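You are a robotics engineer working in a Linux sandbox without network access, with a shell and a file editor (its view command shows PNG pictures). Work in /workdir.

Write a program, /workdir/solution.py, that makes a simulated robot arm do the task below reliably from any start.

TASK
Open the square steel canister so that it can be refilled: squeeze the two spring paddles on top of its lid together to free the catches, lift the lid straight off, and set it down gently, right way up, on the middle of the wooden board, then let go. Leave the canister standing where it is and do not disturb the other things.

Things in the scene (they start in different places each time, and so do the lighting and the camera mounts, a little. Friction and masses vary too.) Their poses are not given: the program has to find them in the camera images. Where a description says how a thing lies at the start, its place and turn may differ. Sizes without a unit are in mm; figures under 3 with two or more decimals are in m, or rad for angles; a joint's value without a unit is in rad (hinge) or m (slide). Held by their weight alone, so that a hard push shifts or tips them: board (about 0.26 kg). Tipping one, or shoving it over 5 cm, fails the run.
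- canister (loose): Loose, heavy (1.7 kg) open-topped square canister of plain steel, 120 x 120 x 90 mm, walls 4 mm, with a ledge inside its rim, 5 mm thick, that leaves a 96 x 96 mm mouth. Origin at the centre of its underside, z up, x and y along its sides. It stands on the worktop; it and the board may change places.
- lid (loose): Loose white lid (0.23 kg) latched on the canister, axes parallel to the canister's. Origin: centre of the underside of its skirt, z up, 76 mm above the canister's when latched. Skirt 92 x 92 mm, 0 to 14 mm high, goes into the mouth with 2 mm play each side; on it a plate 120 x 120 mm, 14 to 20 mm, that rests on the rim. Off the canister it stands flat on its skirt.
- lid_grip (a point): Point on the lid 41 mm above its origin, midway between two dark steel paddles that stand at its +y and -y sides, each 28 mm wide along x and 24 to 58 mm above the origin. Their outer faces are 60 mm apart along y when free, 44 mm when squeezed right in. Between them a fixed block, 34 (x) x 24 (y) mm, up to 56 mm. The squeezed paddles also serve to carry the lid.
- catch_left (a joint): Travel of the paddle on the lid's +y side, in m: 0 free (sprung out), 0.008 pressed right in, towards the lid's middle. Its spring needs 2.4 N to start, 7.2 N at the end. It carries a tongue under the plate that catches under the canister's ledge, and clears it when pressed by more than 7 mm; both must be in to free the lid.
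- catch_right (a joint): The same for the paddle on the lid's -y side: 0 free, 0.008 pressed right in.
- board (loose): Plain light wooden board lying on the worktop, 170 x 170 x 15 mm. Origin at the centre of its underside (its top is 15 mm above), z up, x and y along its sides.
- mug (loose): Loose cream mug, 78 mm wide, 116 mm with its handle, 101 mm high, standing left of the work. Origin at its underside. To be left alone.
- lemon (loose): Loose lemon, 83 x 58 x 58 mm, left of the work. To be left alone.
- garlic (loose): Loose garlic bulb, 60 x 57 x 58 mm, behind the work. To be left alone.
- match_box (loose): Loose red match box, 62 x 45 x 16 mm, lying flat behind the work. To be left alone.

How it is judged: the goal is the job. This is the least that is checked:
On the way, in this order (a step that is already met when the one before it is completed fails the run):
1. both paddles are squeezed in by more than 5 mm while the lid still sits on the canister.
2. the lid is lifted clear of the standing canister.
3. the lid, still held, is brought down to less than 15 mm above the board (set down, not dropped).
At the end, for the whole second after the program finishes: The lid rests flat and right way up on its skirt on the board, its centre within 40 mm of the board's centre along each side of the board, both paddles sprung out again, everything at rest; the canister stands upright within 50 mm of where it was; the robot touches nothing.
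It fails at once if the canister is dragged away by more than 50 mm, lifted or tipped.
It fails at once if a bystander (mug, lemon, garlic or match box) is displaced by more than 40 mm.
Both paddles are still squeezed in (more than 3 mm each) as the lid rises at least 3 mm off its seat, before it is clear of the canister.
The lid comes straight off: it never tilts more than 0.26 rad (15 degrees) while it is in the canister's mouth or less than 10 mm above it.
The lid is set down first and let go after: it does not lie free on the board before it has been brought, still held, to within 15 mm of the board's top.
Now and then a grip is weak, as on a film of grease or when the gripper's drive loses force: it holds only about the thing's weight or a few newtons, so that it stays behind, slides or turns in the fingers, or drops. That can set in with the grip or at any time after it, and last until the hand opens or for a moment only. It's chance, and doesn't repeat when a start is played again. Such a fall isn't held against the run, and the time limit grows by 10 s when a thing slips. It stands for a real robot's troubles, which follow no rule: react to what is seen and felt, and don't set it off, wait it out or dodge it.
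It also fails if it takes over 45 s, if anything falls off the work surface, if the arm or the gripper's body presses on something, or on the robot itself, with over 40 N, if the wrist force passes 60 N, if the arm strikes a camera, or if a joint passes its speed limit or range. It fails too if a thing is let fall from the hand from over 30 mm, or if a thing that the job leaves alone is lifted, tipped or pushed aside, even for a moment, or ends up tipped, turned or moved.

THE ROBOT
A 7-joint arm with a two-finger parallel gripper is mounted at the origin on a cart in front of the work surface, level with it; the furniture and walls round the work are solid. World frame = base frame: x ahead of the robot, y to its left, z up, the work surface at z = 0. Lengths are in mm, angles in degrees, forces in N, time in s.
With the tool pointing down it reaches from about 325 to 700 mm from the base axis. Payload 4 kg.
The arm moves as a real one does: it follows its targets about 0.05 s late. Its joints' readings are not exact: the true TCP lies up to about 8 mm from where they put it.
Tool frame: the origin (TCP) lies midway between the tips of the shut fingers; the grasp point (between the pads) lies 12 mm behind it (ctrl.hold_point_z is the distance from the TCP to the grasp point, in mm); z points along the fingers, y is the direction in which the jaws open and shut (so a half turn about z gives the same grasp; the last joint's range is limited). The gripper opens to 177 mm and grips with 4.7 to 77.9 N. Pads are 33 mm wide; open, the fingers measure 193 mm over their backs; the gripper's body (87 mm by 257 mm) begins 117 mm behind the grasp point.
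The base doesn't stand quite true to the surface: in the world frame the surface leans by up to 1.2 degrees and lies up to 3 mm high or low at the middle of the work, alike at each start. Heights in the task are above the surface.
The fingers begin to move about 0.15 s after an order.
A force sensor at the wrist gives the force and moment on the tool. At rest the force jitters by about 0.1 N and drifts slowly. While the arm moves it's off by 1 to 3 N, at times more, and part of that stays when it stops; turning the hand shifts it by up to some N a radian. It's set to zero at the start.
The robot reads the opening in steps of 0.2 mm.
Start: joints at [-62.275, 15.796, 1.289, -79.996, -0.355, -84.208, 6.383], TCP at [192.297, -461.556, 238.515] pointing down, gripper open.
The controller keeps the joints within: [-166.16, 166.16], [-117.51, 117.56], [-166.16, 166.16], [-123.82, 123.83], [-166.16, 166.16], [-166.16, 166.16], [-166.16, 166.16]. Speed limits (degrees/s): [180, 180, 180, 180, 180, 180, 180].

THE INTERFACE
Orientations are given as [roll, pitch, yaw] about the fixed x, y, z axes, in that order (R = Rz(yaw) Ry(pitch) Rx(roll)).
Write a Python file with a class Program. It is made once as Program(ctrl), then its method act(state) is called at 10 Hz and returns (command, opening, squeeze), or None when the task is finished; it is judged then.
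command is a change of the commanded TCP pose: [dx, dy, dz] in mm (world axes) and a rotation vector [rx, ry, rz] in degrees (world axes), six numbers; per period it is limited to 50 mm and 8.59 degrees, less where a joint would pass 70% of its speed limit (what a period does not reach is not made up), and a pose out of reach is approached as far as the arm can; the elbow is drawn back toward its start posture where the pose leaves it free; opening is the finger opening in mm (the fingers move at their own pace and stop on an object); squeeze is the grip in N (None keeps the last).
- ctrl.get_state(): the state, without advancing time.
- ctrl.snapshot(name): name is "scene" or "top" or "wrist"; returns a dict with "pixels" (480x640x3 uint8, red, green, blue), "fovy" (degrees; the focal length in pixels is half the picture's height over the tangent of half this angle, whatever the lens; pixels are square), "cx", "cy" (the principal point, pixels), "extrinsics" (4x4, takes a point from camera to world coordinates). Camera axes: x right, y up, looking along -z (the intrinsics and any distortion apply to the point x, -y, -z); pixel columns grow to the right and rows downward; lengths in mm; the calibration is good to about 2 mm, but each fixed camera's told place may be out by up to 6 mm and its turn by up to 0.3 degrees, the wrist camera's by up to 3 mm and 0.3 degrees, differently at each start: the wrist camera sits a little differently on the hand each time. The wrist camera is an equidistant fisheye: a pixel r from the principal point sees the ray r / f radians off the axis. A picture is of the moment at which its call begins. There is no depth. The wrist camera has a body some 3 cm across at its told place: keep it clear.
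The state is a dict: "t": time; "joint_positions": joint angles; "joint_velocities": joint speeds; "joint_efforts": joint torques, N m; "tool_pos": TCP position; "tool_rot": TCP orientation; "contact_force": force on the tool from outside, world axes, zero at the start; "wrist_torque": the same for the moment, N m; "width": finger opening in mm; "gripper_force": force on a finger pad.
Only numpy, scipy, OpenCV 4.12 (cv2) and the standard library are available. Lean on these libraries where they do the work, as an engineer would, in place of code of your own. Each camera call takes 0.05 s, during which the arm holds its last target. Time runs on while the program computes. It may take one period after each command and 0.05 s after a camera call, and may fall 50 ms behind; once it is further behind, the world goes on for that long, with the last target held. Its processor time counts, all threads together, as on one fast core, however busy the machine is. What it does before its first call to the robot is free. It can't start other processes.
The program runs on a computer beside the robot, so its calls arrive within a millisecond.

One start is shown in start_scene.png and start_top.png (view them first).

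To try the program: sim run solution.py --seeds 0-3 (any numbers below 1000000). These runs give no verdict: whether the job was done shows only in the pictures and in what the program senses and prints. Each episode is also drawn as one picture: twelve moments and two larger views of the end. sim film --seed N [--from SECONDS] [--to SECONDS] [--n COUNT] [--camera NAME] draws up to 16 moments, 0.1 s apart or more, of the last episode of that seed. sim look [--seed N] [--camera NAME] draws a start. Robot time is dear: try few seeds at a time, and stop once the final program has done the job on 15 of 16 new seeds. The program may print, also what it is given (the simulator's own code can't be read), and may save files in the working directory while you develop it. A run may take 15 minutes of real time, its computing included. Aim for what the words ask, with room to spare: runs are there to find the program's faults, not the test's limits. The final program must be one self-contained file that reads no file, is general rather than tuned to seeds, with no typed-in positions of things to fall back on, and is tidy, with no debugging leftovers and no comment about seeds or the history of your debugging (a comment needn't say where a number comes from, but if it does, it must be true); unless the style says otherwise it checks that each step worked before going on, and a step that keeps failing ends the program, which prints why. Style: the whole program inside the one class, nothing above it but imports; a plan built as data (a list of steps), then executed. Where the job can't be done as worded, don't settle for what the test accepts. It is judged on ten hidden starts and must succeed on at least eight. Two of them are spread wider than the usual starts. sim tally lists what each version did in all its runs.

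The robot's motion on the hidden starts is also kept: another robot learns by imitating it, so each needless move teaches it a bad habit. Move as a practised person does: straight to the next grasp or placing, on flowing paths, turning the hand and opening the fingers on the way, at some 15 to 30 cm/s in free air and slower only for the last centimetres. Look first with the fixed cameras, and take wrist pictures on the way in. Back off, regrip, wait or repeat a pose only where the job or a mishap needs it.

View /workdir/start_scene.png

View /workdir/start_top.png

```bash
cd /workdir; ls -la; sim --help; sim run --help; sim look --help; sim film --help; nproc; python3 -c "import cv2,scipy,numpy;print(cv2.__version__,scipy.__version__)"
```

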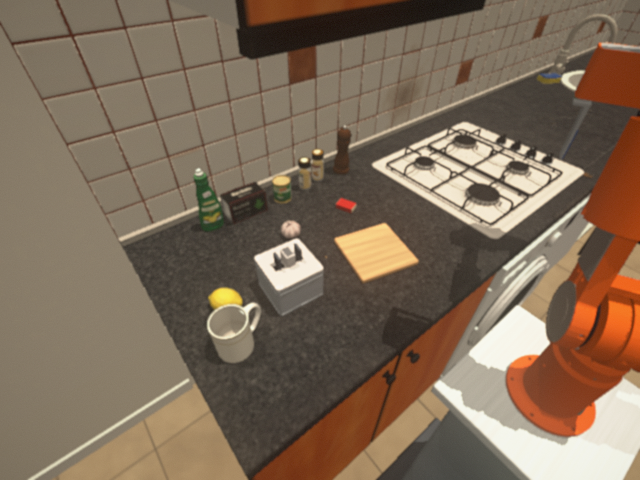

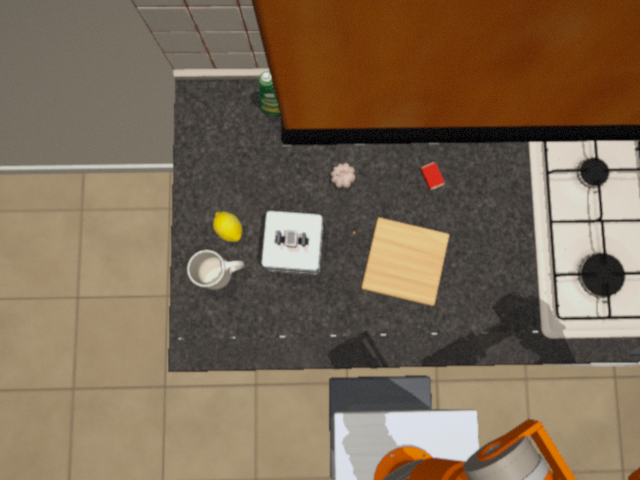

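```text
total 908
drwxr-xr-x  3 agent agent   4096 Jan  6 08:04 .
drwxr-xr-x 23 root  root    4096 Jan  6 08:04 ..
drwxr-xr-x  2 agent agent   4096 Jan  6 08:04 pics
-rw-r--r--  1 agent agent 451225 Jan  1  1970 start_scene.png
-rw-r--r--  1 agent agent 460252 Jan  1  1970 start_top.png
usage: sim [-h] {run,look,film,tally} ...

positional arguments:
  {run,look,film,tally}

options:
  -h, --help            show this help message and exit
usage: sim run [-h] [--seeds SEEDS] [--film] program

positional arguments:
  program

options:
  -h, --help     show this help message and exit
  --seeds SEEDS
  --film
usage: sim look [-h] [--seed SEED] [--camera CAMERA]

options:
  -h, --help       show this help message and exit
  --seed SEED
  --camera CAMERA
usage: sim film [-h] [--seed SEED] [--from START] [--to STOP] [--n N]
                [--camera CAMERA]

options:
  -h, --help       show this help message and exit
  --seed SEED
  --from START
  --to STOP
  --n N
  --camera CAMERA
4
4.12.0 1.16.1
```

```bash
cd /workdir; mkdir -p dev; cat > dev/probe.py <<'E'
import numpy as np, pickle, time, os
class Program:
    def __init__(s, ctrl):
        s.c=ctrl
        print([a for a in dir(ctrl) if not a.startswith('_')], ctrl.hold_point_z)
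    def act(s, st):
        d={n:s.c.snapshot(n) for n in ('scene','top','wrist')}
        d['state']=st
        print(st)
        for n in ('scene','top','wrist'):
            print(n,{k:np.round(v,3).tolist() if not isinstance(v,str) else v for k,v in d[n].items() if k!='pixels'})
        pickle.dump(d,open('/workdir/dev/p_%d.pkl'%time.time_ns(),'wb'))
        return None
E
sim run dev/probe.py --seeds 0-1; ls dev pics; sim look --seed 2 --camera wrist; sim tally
```

```text
seed 0: ran (1.45 s)
  peaks (forces smoothed over 0.04 s; joint_speed as a share of its limit): {'wrist_N': 0.68, 'joint_speed': 0.0}
  printed:
    ['PlanningError', 'get_state', 'hold_point_z', 'snapshot'] 11.5
    {'t': 0.0, 'joint_positions': array([-62.17858766,  16.02859075,   1.49516887, -80.21428608,
            -0.23003807, -84.10201442,   6.34066975]), 'joint_velocities': array([-0.07830876,  0.27002306,  0.03661049, -0.11902032,  0.12164098,
            0.18309897,  0.10066704]), 'joint_efforts': array([-3.94796886e-01, -2.14239038e+01, -1.14552387e+00,  1.16168084e+01,
           -1.04642296e+00,  5.70842963e-02,  8.28071118e-03]), 'tool_pos': array([ 195.06900542, -459.55090499,  234.8600811 ]), 'tool_rot': array([-179.85450476,    0.35783963,  -67.05619533]), 'contact_force': array([0., 0., 0.]), 'wrist_torque': array([-0.00175702, -0.0011365 , -0.00264283]), 'gripper_force': 0.0, 'width': 177.338}
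    scene {'fovy': 69.326, 'cx': 320.335, 'cy': 241.244, 'extrinsics': [[-0.692, 0.491, -0.529, 55.307], [-0.721, -0.506, 0.473, 523.939], [-0.035, 0.709, 0.704, 675.256], [0.0, 0.0, 0.0, 1.0]]}
    top {'fovy': 42.307, 'cx': 345.4, 'cy': 234.737, 'extrinsics': [[0.003, 0.987, -0.16, 317.325], [-1.0, 0.001, -0.012, 146.052], [-0.011, 0.16, 0.987, 1390.162], [0.0, 0.0, 0.0, 1.0]]}
    wrist {'fovy': 61.66, 'cx': 320.002, 'cy': 237.127, 'extrinsics': [[-0.921, 0.379, 0.093, 238.168], [-0.39, -0.892, -0.226, -531.387], [-0.003, -0.245, 0.97, 459.585], [0.0, 0.0, 0.0, 1.0]]}
seed 1: ran (1.45 s)
  peaks (forces smoothed over 0.04 s; joint_speed as a share of its limit): {'wrist_N': 0.68, 'joint_speed': 0.0}
  printed:
    ['PlanningError', 'get_state', 'hold_point_z', 'snapshot'] 11.5
    {'t': 0.0, 'joint_positions': array([-62.17843768,  16.0287282 ,   1.49495971, -80.21443538,
            -0.2299957 , -84.1016177 ,   6.3403733 ]), 'joint_velocities': array([-0.07083108,  0.2890137 ,  0.13417136, -0.07478272,  0.12805987,
            0.14428397,  0.11531718]), 'joint_efforts': array([-3.93575770e-01, -2.14148176e+01, -1.14115577e+00,  1.16276246e+01,
           -1.03832904e+00,  6.05740559e-02,  8.13844482e-03]), 'tool_pos': array([ 195.06951392, -459.55210162,  234.8579762 ]), 'tool_rot': array([-179.8545029 ,    0.35772968,  -67.05595473]), 'contact_force': array([0., 0., 0.]), 'wrist_torque': array([ 0.00260797, -0.00596692,  0.00176537]), 'gripper_force': 0.0, 'width': 177.338}
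    scene {'fovy': 69.326, 'cx': 320.335, 'cy': 241.244, 'extrinsics': [[-0.648, 0.525, -0.552, 71.455], [-0.762, -0.466, 0.451, 542.285], [-0.02, 0.712, 0.702, 678.303], [0.0, 0.0, 0.0, 1.0]]}
    top {'fovy': 42.307, 'cx': 345.4, 'cy': 234.737, 'extrinsics': [[-0.019, 0.991, -0.136, 317.137], [-1.0, -0.02, -0.007, 135.424], [-0.01, 0.135, 0.991, 1385.532], [0.0, 0.0, 0.0, 1.0]]}
    wrist {'fovy': 61.66, 'cx': 320.002, 'cy': 237.127, 'extrinsics': [[-0.921, 0.379, 0.093, 238.164], [-0.39, -0.892, -0.226, -531.389], [-0.003, -0.245, 0.97, 459.582], [0.0, 0.0, 0.0, 1.0]]}
2 run
dev:
p_1799222709954065206.pkl
p_1799222710030712536.pkl
probe.py

pics:
picture: /workdir/pics/look_1.png
version 1, dev/probe.py: 2 runs, on seeds 0-1; peak wrist force 1 N, highest fall 0 mm, largest shift of a thing to be left alone 0 mm
The program as it stands hasn't run.
```

View /workdir/pics/look_1.png

```bash
cd /workdir; for s in 3 4 5 6 7 8 9 10 11 12 13 14; do sim look --seed $s --camera top; done; ls pics; python3 -c "
import cv2,glob
for f in glob.glob('pics/*'): print(f,cv2.imread(f).shape)"
```

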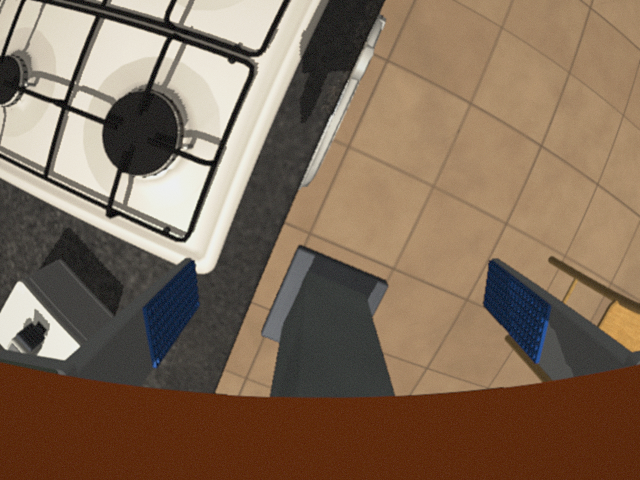

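```text
picture: /workdir/pics/look_2.png
picture: /workdir/pics/look_3.png
picture: /workdir/pics/look_4.png
picture: /workdir/pics/look_5.png
picture: /workdir/pics/look_6.png
picture: /workdir/pics/look_7.png
picture: /workdir/pics/look_8.png
picture: /workdir/pics/look_9.png
picture: /workdir/pics/look_10.png
picture: /workdir/pics/look_11.png
picture: /workdir/pics/look_12.png
picture: /workdir/pics/look_13.png
look_1.png
look_10.png
look_11.png
look_12.png
look_13.png
look_2.png
look_3.png
look_4.png
look_5.png
look_6.png
look_7.png
look_8.png
look_9.png
pics/look_12.png (480, 640, 3)
pics/look_5.png (480, 640, 3)
pics/look_10.png (480, 640, 3)
pics/look_8.png (480, 640, 3)
pics/look_9.png (480, 640, 3)
pics/look_4.png (480, 640, 3)
pics/look_3.png (480, 640, 3)
pics/look_6.png (480, 640, 3)
pics/look_7.png (480, 640, 3)
pics/look_13.png (480, 640, 3)
pics/look_11.png (480, 640, 3)
pics/look_1.png (480, 640, 3)
pics/look_2.png (480, 640, 3)
```

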